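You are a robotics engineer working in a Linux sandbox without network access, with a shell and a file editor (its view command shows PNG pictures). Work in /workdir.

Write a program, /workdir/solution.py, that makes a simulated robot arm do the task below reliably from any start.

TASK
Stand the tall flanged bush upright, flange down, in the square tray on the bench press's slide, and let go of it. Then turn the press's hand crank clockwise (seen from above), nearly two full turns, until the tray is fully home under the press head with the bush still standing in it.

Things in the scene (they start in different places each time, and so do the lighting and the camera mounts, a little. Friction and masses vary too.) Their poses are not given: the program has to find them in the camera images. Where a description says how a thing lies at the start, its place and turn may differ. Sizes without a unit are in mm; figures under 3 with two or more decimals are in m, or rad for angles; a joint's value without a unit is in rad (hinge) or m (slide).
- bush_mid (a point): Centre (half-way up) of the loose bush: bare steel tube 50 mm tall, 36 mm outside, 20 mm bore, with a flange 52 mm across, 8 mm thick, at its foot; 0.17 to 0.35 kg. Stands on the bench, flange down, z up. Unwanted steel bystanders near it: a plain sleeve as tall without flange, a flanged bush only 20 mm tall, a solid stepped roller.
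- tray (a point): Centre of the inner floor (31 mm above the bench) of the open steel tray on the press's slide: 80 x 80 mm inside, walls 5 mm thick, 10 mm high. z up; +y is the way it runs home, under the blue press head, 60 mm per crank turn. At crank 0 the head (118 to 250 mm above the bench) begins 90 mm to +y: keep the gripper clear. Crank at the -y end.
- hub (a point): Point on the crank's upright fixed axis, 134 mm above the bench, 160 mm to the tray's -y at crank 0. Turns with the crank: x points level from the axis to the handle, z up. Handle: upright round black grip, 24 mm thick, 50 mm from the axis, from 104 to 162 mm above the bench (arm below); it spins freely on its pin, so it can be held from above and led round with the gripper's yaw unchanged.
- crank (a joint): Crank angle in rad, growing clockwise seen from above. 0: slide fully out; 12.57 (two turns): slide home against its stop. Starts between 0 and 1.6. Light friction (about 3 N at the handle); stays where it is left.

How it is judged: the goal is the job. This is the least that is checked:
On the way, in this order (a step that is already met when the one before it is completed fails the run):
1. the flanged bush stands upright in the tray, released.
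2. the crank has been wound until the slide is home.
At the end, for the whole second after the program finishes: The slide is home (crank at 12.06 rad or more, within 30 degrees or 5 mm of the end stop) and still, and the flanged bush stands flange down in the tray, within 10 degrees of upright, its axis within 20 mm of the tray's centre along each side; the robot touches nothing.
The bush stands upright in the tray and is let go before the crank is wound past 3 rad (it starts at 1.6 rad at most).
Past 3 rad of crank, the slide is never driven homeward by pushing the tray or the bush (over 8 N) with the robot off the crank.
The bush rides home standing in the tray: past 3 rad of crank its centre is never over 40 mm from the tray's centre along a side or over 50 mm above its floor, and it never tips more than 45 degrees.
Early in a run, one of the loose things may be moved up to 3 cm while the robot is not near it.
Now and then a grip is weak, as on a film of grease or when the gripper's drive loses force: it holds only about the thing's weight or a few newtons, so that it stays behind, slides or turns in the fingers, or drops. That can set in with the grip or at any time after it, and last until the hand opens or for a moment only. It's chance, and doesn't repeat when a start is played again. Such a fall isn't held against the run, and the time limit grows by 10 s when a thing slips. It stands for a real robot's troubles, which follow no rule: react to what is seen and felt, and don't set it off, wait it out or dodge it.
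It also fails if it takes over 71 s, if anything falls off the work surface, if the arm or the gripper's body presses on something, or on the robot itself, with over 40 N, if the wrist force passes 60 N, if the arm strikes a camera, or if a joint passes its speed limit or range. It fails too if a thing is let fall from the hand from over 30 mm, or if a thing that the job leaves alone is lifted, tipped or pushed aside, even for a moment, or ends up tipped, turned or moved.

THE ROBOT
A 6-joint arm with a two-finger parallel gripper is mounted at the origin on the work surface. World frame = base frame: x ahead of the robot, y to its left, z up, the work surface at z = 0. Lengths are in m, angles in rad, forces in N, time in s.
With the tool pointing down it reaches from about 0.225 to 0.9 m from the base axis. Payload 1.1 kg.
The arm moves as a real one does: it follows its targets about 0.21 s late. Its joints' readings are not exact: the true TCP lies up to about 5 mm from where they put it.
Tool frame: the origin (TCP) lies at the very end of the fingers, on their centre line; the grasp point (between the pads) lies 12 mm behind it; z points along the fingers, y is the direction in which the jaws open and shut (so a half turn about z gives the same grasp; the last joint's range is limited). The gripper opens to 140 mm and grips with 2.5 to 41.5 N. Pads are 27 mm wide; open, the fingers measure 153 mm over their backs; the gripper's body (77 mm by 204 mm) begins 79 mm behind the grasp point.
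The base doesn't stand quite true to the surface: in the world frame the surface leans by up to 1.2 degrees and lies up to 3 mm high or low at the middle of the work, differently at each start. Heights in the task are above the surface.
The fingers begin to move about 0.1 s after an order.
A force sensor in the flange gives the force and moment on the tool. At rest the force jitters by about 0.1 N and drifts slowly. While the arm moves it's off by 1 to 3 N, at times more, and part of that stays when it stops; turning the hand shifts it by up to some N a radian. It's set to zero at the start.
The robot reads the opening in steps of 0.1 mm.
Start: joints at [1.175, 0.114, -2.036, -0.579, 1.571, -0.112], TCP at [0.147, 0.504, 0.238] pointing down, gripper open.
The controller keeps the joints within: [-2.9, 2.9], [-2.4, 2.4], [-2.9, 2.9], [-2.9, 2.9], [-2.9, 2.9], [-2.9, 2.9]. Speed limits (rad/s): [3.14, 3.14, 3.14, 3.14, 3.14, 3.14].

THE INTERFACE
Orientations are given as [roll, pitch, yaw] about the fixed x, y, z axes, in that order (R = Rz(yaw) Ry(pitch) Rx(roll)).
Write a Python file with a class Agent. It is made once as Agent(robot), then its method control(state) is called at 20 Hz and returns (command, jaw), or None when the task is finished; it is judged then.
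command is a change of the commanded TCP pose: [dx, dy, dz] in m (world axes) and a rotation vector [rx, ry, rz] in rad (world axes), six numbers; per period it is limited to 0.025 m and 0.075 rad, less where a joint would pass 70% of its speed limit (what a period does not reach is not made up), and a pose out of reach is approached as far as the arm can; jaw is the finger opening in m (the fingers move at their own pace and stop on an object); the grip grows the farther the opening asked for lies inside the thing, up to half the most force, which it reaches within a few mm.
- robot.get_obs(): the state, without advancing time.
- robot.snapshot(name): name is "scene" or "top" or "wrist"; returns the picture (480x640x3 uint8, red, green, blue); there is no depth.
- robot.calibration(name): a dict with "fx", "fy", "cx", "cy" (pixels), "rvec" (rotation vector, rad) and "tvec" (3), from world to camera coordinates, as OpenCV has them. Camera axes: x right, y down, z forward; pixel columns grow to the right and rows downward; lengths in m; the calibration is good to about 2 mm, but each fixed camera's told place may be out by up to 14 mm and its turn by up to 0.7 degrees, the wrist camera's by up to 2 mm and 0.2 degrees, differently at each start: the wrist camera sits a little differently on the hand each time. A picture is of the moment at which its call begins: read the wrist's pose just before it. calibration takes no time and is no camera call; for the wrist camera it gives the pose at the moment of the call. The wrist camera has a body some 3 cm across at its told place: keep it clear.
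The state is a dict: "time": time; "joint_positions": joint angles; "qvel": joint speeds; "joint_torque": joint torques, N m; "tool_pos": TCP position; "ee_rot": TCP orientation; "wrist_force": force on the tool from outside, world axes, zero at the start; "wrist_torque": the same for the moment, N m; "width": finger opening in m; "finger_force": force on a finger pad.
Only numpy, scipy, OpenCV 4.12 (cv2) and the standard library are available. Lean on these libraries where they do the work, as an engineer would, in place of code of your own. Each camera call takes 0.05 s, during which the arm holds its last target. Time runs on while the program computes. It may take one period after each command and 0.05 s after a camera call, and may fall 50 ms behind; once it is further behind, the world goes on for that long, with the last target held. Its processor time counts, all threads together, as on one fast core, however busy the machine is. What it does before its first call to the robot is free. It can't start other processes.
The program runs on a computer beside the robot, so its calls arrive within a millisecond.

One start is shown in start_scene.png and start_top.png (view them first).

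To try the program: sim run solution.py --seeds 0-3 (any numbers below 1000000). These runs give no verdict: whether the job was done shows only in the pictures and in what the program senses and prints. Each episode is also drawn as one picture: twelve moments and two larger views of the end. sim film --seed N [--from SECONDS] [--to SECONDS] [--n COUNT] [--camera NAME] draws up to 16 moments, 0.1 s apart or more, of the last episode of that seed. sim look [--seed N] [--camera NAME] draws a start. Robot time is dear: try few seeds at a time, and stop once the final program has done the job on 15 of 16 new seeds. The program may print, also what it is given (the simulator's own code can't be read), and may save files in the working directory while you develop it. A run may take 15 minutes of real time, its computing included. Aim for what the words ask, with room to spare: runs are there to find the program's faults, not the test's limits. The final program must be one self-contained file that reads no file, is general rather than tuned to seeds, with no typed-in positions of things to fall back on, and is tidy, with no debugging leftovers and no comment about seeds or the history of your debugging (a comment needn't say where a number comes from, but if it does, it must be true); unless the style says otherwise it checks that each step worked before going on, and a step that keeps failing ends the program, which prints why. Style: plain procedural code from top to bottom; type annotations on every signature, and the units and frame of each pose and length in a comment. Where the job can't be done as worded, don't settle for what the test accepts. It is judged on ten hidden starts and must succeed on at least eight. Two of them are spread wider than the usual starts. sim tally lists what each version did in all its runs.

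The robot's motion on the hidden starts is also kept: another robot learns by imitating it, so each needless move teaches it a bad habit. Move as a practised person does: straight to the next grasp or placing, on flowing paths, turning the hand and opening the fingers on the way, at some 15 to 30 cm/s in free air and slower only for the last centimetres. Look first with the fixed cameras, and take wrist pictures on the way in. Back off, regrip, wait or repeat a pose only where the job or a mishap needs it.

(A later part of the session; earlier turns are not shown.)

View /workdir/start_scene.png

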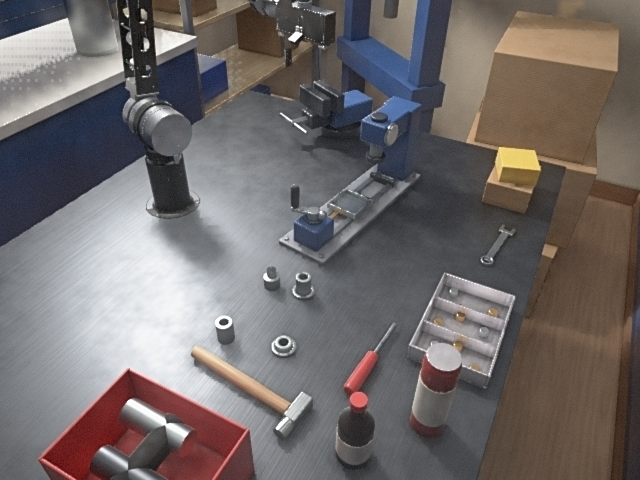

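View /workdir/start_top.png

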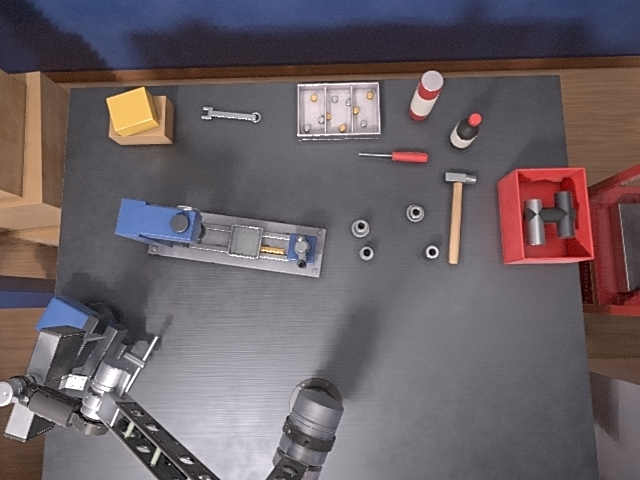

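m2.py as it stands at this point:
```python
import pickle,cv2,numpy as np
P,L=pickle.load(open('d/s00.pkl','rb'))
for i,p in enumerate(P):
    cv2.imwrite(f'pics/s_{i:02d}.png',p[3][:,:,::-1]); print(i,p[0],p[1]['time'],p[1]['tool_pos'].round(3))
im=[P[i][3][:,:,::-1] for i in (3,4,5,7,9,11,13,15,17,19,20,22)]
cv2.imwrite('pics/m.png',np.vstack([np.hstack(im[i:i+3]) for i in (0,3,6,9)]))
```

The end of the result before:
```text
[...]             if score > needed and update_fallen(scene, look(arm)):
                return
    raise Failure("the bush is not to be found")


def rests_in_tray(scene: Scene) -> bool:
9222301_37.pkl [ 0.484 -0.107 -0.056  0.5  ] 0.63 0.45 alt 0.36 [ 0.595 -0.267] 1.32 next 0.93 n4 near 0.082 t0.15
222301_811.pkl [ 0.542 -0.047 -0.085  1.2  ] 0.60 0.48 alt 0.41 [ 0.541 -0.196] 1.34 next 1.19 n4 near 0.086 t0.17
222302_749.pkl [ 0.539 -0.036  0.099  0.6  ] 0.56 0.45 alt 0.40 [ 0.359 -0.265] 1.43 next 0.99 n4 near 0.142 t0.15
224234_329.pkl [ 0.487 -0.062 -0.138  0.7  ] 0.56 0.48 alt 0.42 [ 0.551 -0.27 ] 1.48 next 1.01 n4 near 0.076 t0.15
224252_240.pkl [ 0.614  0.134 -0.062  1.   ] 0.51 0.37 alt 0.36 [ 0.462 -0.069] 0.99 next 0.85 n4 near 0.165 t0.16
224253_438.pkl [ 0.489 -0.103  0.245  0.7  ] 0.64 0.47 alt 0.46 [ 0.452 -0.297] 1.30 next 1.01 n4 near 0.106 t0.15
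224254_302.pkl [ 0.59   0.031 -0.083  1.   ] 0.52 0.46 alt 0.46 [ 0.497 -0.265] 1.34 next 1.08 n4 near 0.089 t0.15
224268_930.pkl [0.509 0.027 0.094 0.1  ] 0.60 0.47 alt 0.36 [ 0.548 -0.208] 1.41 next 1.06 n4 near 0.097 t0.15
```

```bash
cd /workdir && md5sum solution.py && sim run solution.py --seeds 200-207
```

```text
4be58f7f65008dcf02a82e5e7bb82f52  solution.py
seed 200: ran (16.89 s, 0.24 s of it while the program computed)
  peaks (forces smoothed over 0.04 s; joint_speed as a share of its limit): {'wrist_N': 21.55, 'joint_speed': 0.25}
  printed:
    the slide is home, with the crank at 12.55 rad
    the bush is seen standing in the tray
seed 201: ran (15.98 s, 0.23 s of it while the program computed)
  peaks (forces smoothed over 0.04 s; joint_speed as a share of its limit): {'wrist_N': 24.11, 'joint_speed': 0.26}
  printed:
    the slide is home, with the crank at 12.54 rad
    the bush is seen standing in the tray
seed 202: ran (15.91 s, 0.21 s of it while the program computed)
  peaks (forces smoothed over 0.04 s; joint_speed as a share of its limit): {'wrist_N': 24.42, 'joint_speed': 0.32}
  printed:
    the slide is home, with the crank at 12.54 rad
    the bush is seen standing in the tray
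seed 203: ran (17.22 s, 0.23 s of it while the program computed)
  peaks (forces smoothed over 0.04 s; joint_speed as a share of its limit): {'wrist_N': 19.01, 'joint_speed': 0.27}
  printed:
    the slide is home, with the crank at 12.54 rad
    the bush is seen standing in the tray
seed 204: ran (16.43 s, 0.23 s of it while the program computed)
  peaks (forces smoothed over 0.04 s; joint_speed as a share of its limit): {'wrist_N': 15.26, 'joint_speed': 0.26}
  printed:
    the slide is home, with the crank at 12.54 rad
    the bush is seen standing in the tray
seed 205: ran (16.72 s, 0.23 s of it while the program computed)
  peaks (forces smoothed over 0.04 s; joint_speed as a share of its limit): {'wrist_N': 22.93, 'joint_speed': 0.34}
  printed:
    the slide is home, with the crank at 12.54 rad
    the bush is seen standing in the tray
seed 206: ran (16.52 s, 0.22 s of it while the program computed)
  peaks (forces smoothed over 0.04 s; joint_speed as a share of its limit): {'wrist_N': 16.86, 'joint_speed': 0.21}
  printed:
    the slide is home, with the crank at 12.54 rad
    the bush is seen standing in the tray
seed 207: ran (17.24 s, 0.24 s of it while the program computed)
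  peaks (forces smoothed over 0.04 s; joint_speed as a share of its limit): {'wrist_N': 25.29, 'joint_speed': 0.24}
  printed:
    the slide is home, with the crank at 12.54 rad
    the bush is seen standing in the tray
seed 200 drawn, picture: /workdir/pics/film_124_200.png
seed 201 drawn, picture: /workdir/pics/film_124_201.png
seed 202 drawn, picture: /workdir/pics/film_124_202.png
seed 203 drawn, picture: /workdir/pics/film_124_203.png
seed 204 drawn, picture: /workdir/pics/film_124_204.png
seed 205 drawn, picture: /workdir/pics/film_124_205.png
seed 206 drawn, picture: /workdir/pics/film_124_206.png
seed 207 drawn, picture: /workdir/pics/film_124_207.png
8 run
```

View /workdir/pics/film_124_200.png

```bash
cd /workdir && sim run solution.py --seeds 208-215 | grep -v "printed:" | sed 's/peaks.*limit): //'; sim tally | tail -4
```

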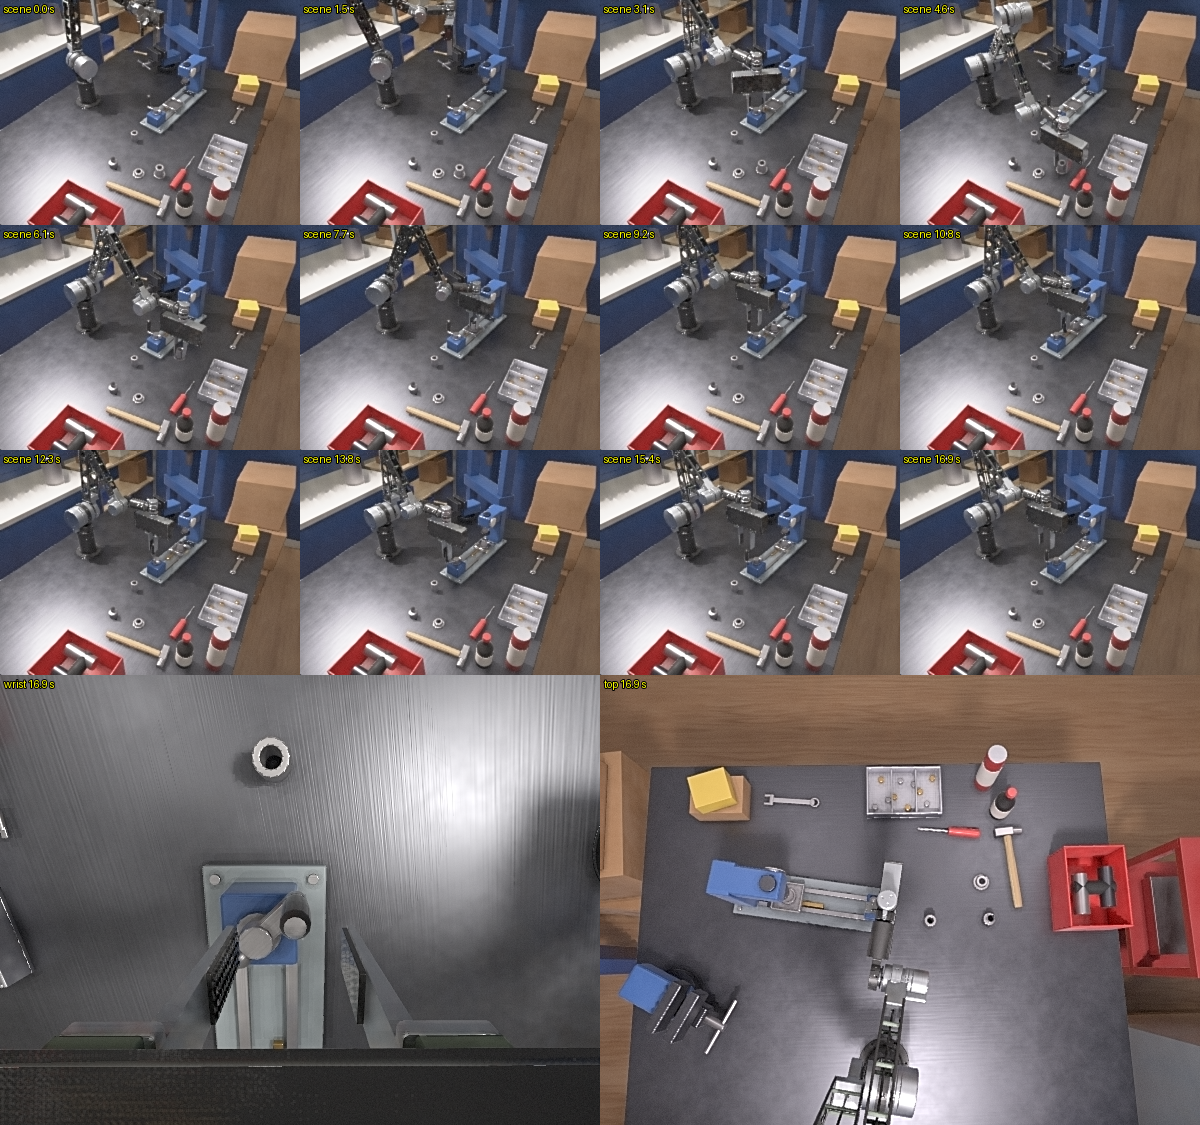

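```text
seed 208: ran (19.85 s, 0.25 s of it while the program computed)
  {'wrist_N': 21.39, 'joint_speed': 0.29}
    the bush is not in the hand
    the slide is home, with the crank at 12.53 rad
    the bush is seen standing in the tray
seed 209: ran (16.57 s, 0.27 s of it while the program computed)
  {'wrist_N': 15.18, 'joint_speed': 0.26}
    the slide is home, with the crank at 12.54 rad
    the bush is seen standing in the tray
seed 210: ran (15.76 s, 0.26 s of it while the program computed)
  {'wrist_N': 22.28, 'joint_speed': 0.28}
    the slide is home, with the crank at 12.54 rad
    the bush is seen standing in the tray
seed 211: ran (15.65 s, 0.25 s of it while the program computed)
  {'wrist_N': 17.37, 'joint_speed': 0.28}
    the slide is home, with the crank at 12.53 rad
    the bush is seen standing in the tray
seed 212: ran (17.04 s, 0.24 s of it while the program computed)
  {'wrist_N': 23.44, 'joint_speed': 0.24}
    the slide is home, with the crank at 12.53 rad
    the bush is not seen standing in the tray; the hand may hide it from the scene camera
seed 213: ran (16.59 s, 0.24 s of it while the program computed)
  {'wrist_N': 15.08, 'joint_speed': 0.27}
    the slide is home, with the crank at 12.54 rad
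    the bush is seen standing in the tray
seed 214: ran (19.62 s, 0.28 s of it while the program computed)
  {'wrist_N': 27.85, 'joint_speed': 0.24}
    the bush is not in the hand
    the slide is home, with the crank at 12.54 rad
    the bush is seen standing in the tray
seed 215: ran (16.88 s, 0.23 s of it while the program computed)
  {'wrist_N': 20.75, 'joint_speed': 0.36}
    the slide is home, with the crank at 12.53 rad
    the bush is seen standing in the tray
seed 208 drawn, picture: /workdir/pics/film_132_208.png
seed 209 drawn, picture: /workdir/pics/film_132_209.png
seed 210 drawn, picture: /workdir/pics/film_132_210.png
seed 211 drawn, picture: /workdir/pics/film_132_211.png
seed 212 drawn, picture: /workdir/pics/film_132_212.png
seed 213 drawn, picture: /workdir/pics/film_132_213.png
seed 214 drawn, picture: /workdir/pics/film_132_214.png
seed 215 drawn, picture: /workdir/pics/film_132_215.png
8 run
version 13, dev.py: 1 runs, on seeds 57; peak wrist force 6 N, highest fall 51 mm, largest shift of a thing to be left alone 0 mm
version 14, dev.py: 3 runs, on seeds 50,52,57; peak wrist force 52 N, highest fall 60 mm, largest shift of a thing to be left alone 0 mm
version 15, dev.py: 5 runs, on seeds 57-61; peak wrist force 25 N, highest fall 43 mm, largest shift of a thing to be left alone 0 mm
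version 16, solution.py as it stands: 16 runs, on seeds 200-215; peak wrist force 28 N, highest fall 0 mm, largest shift of a thing to be left alone 0 mm
```

```bash
cd /workdir && sim film --seed 208 --from 3.4 --to 7.9 --n 16 --camera wrist; sim film --seed 214 --from 3.4 --to 7.9 --n 16 --camera wrist; python3 - <<'E'
import cv2,glob,numpy as np
ims=[]
for s in range(200,216):
    im=cv2.imread(glob.glob('pics/film_*_%d.png'%s)[0])[675:,600:]
    ims.append(cv2.putText(cv2.resize(im[110:350,60:460],(500,300),interpolation=2),str(s),(5,25),0,.8,(0,255,255),2))
cv2.imwrite('pics/m.png',np.vstack([np.hstack(ims[i:i+4]) for i in range(0,16,4)]))
E
```

View /workdir/pics/m.png

```text
picture: /workdir/pics/part_3_208.png
picture: /workdir/pics/part_4_214.png
```

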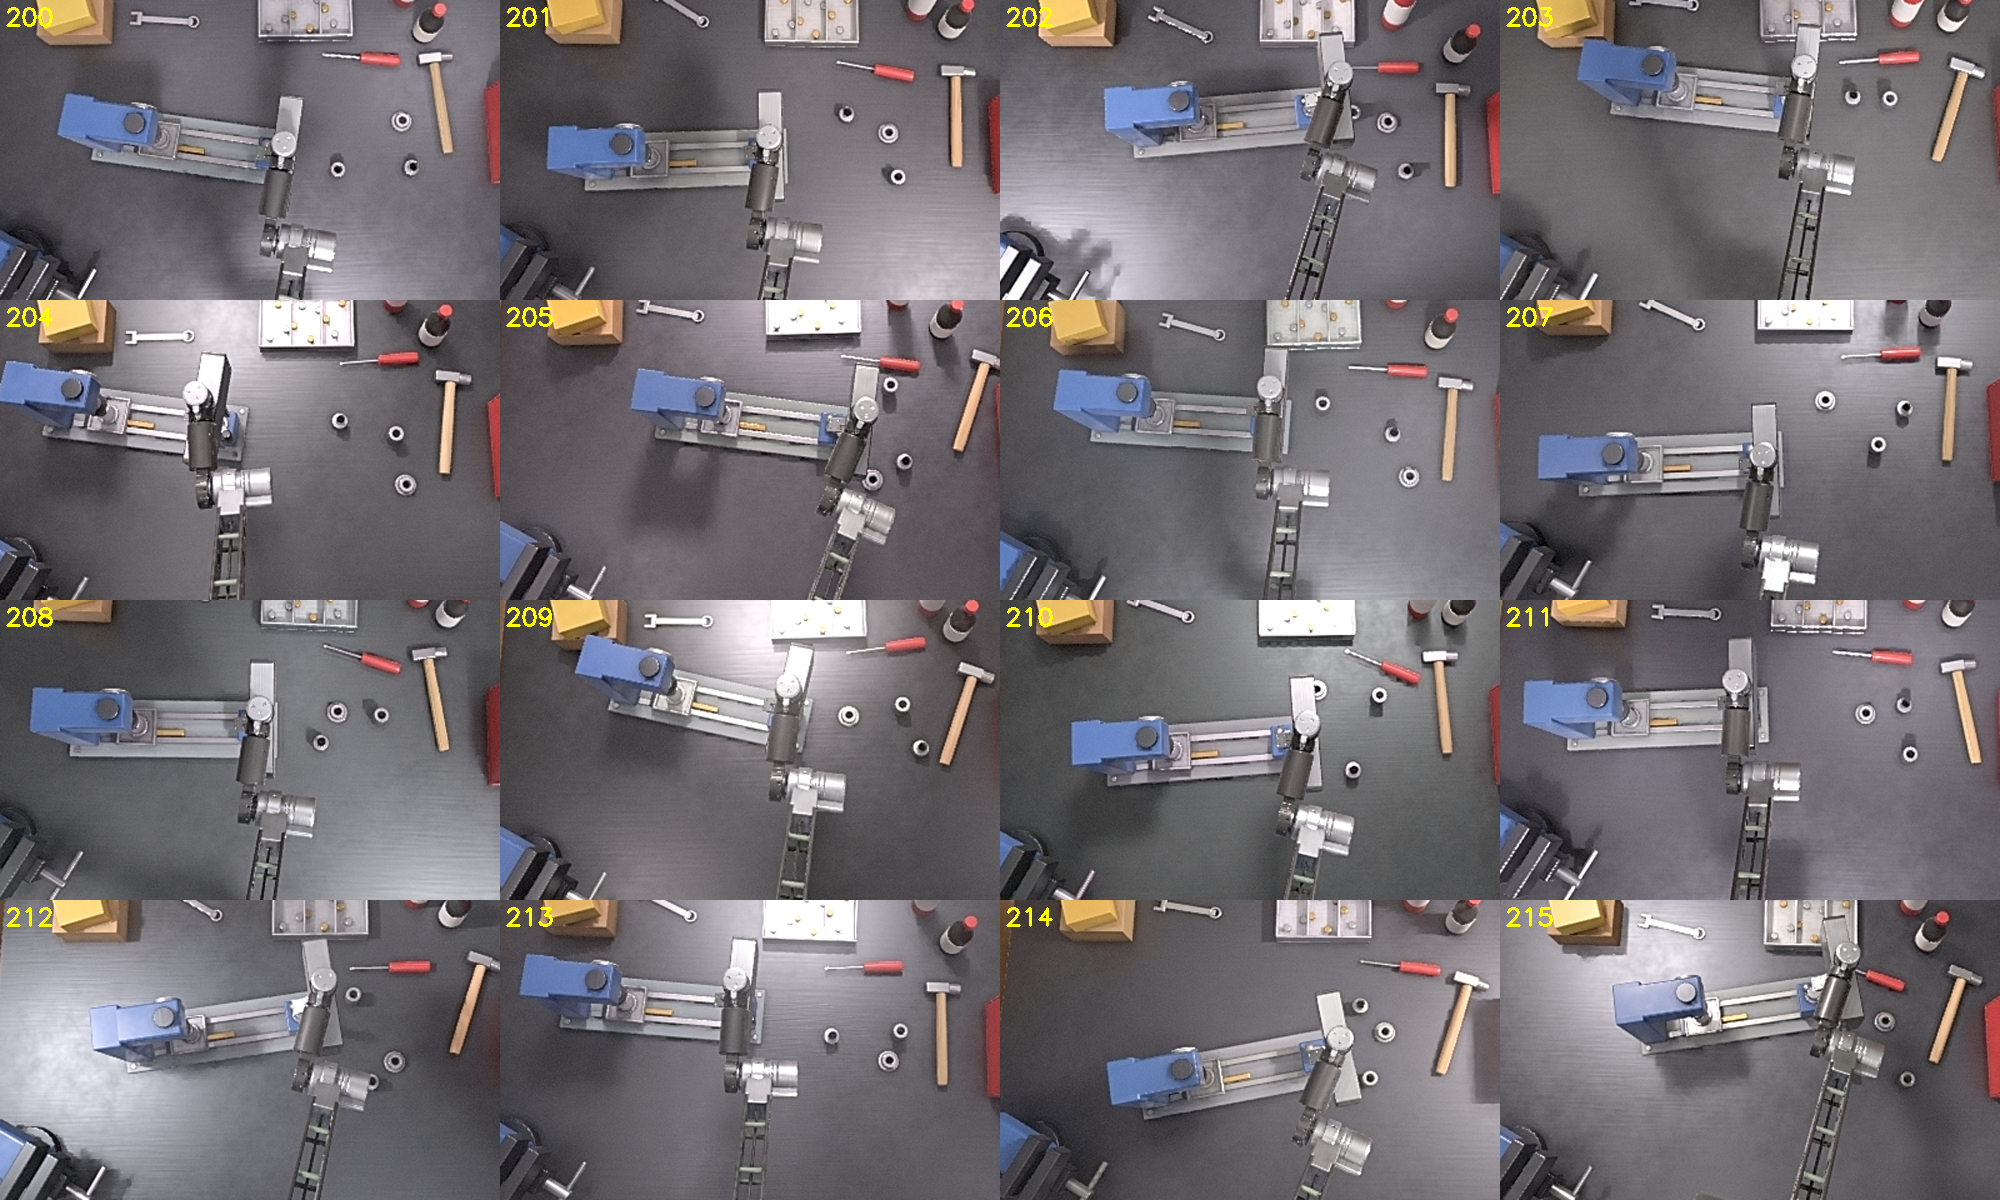

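View /workdir/pics/part_3_208.png

View /workdir/pics/part_4_214.png

```bash
cd /workdir && sim film --seed 212 --from 16.9 --n 1 --camera scene; sim film --seed 212 --from 16.9 --n 1 --camera top
```

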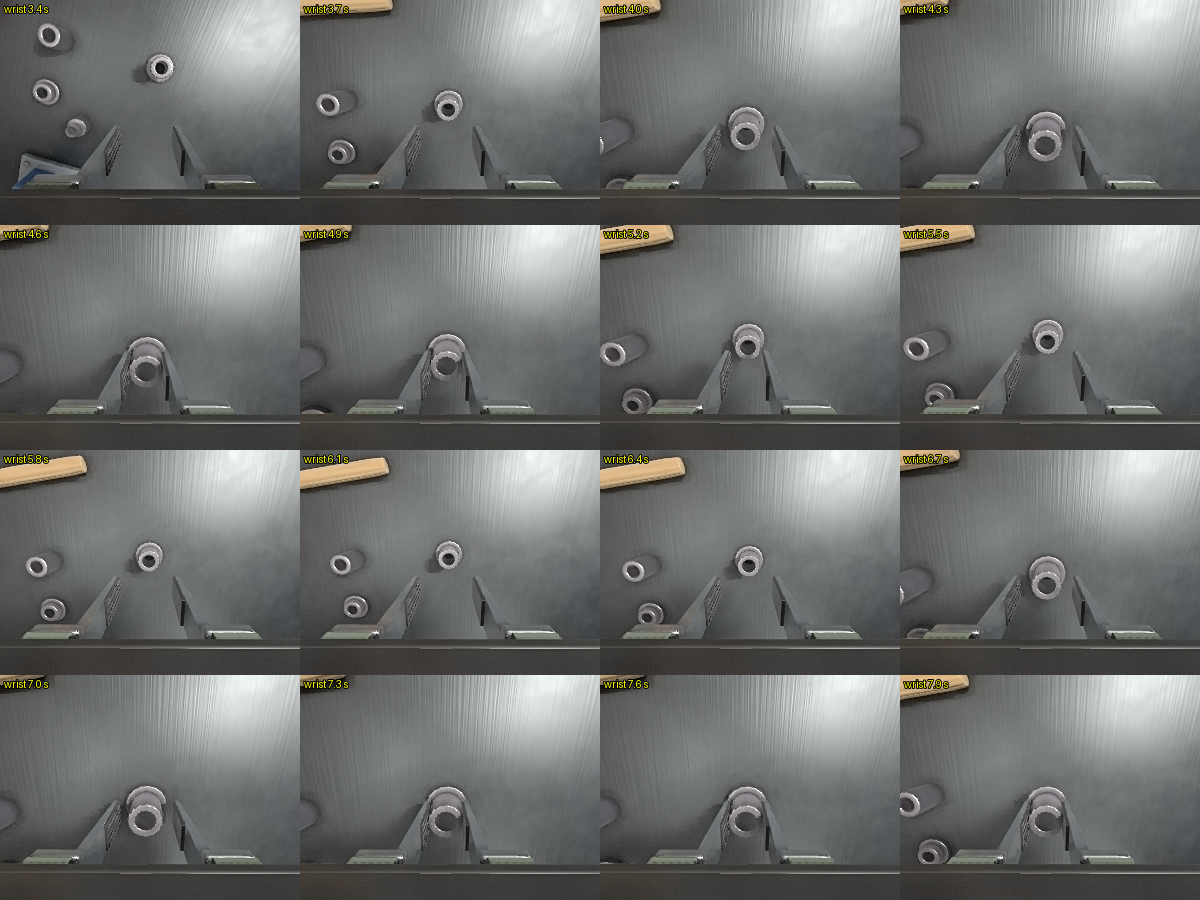

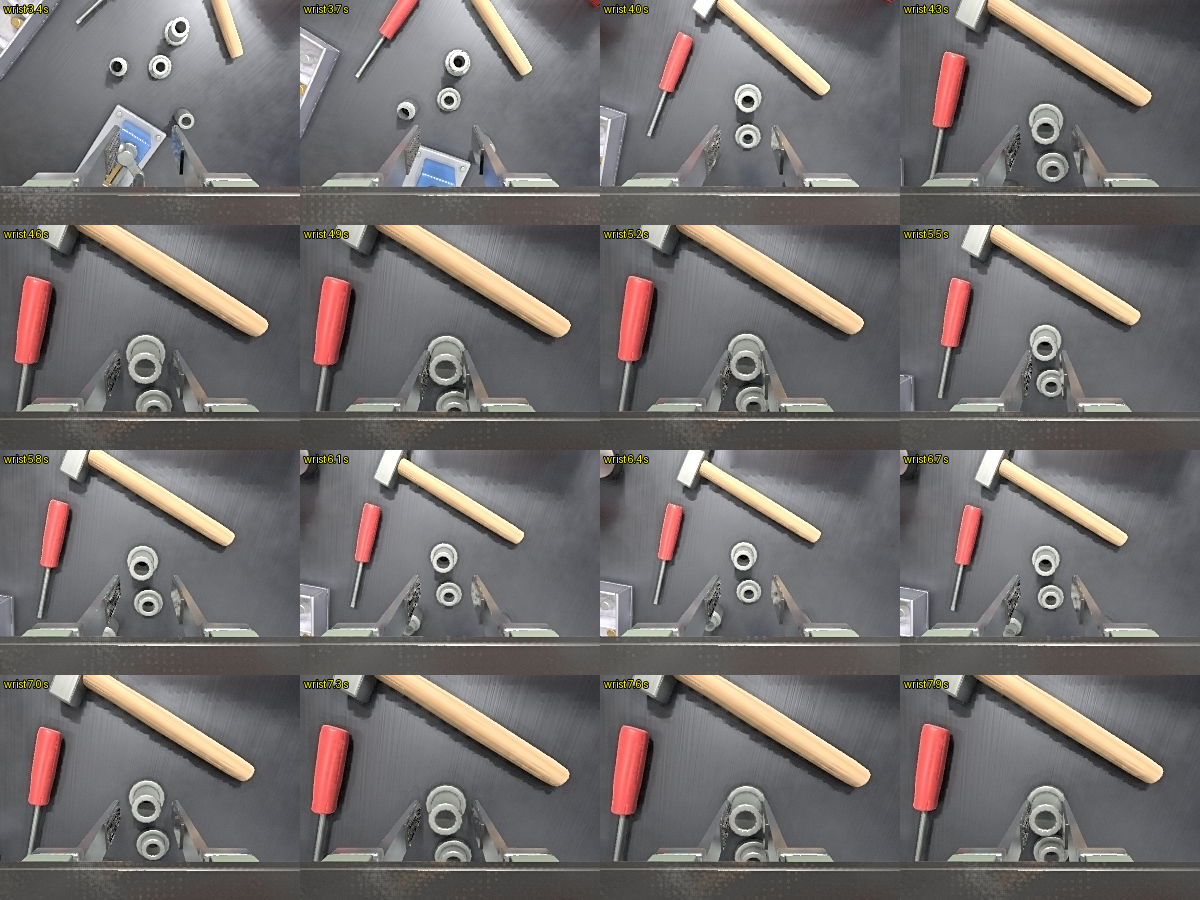

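```text
picture: /workdir/pics/part_5_212.png
picture: /workdir/pics/part_6_212.png
```

```bash
cd /workdir && python3 - <<'E'
import cv2,numpy as np
a=cv2.imread('pics/part_5_212.png');print(a.shape)
t=cv2.imread('pics/film_132_212.png')[675:,600:]
a=cv2.resize(a,(int(a.shape[1]*700/a.shape[0]),700),interpolation=2)[:,:940]
cv2.imwrite('pics/m.png',np.hstack([a,cv2.resize(t[170:270,160:260],(700,700),interpolation=2)]))
E
md5sum solution.py
```

View /workdir/pics/m.png

```text
(450, 1200, 3)
4be58f7f65008dcf02a82e5e7bb82f52  solution.py
```

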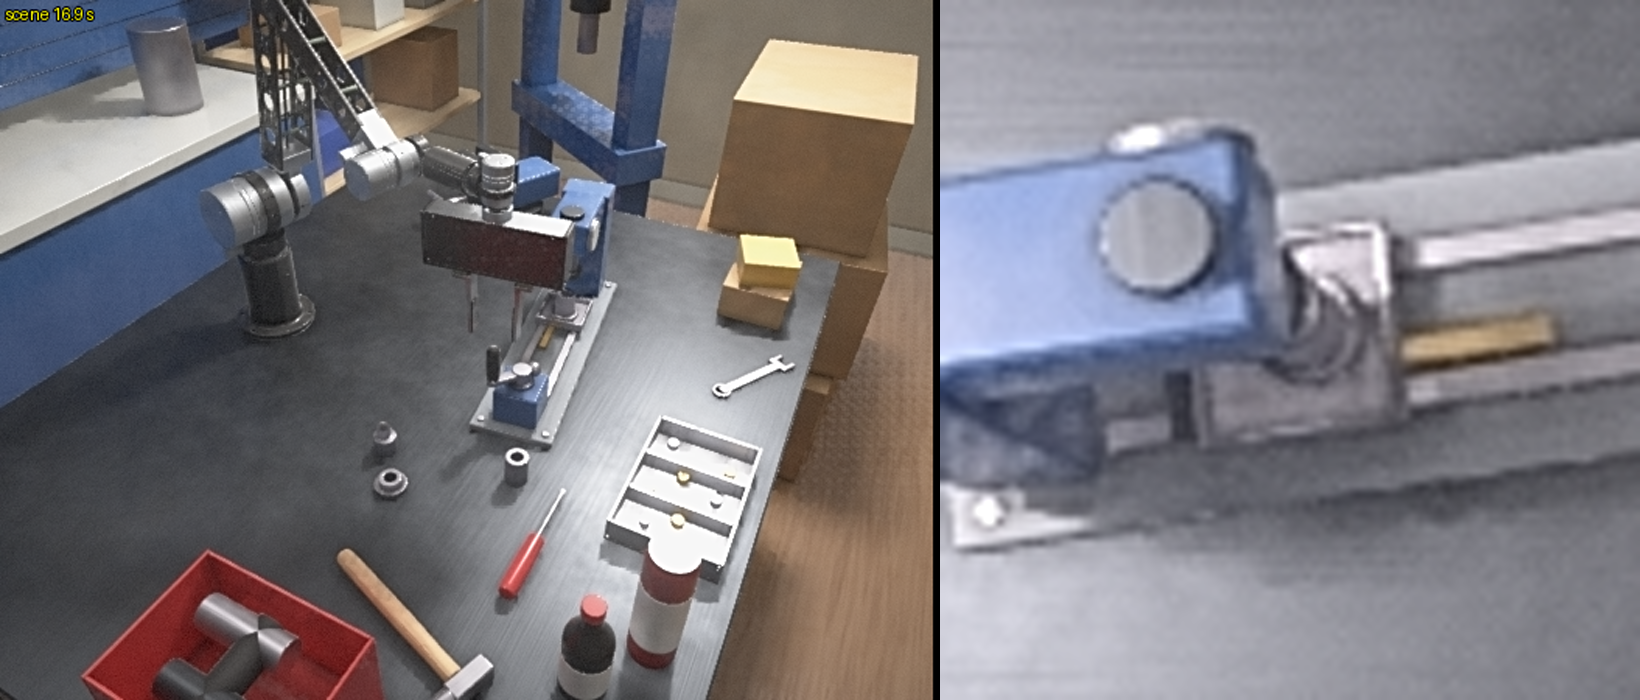

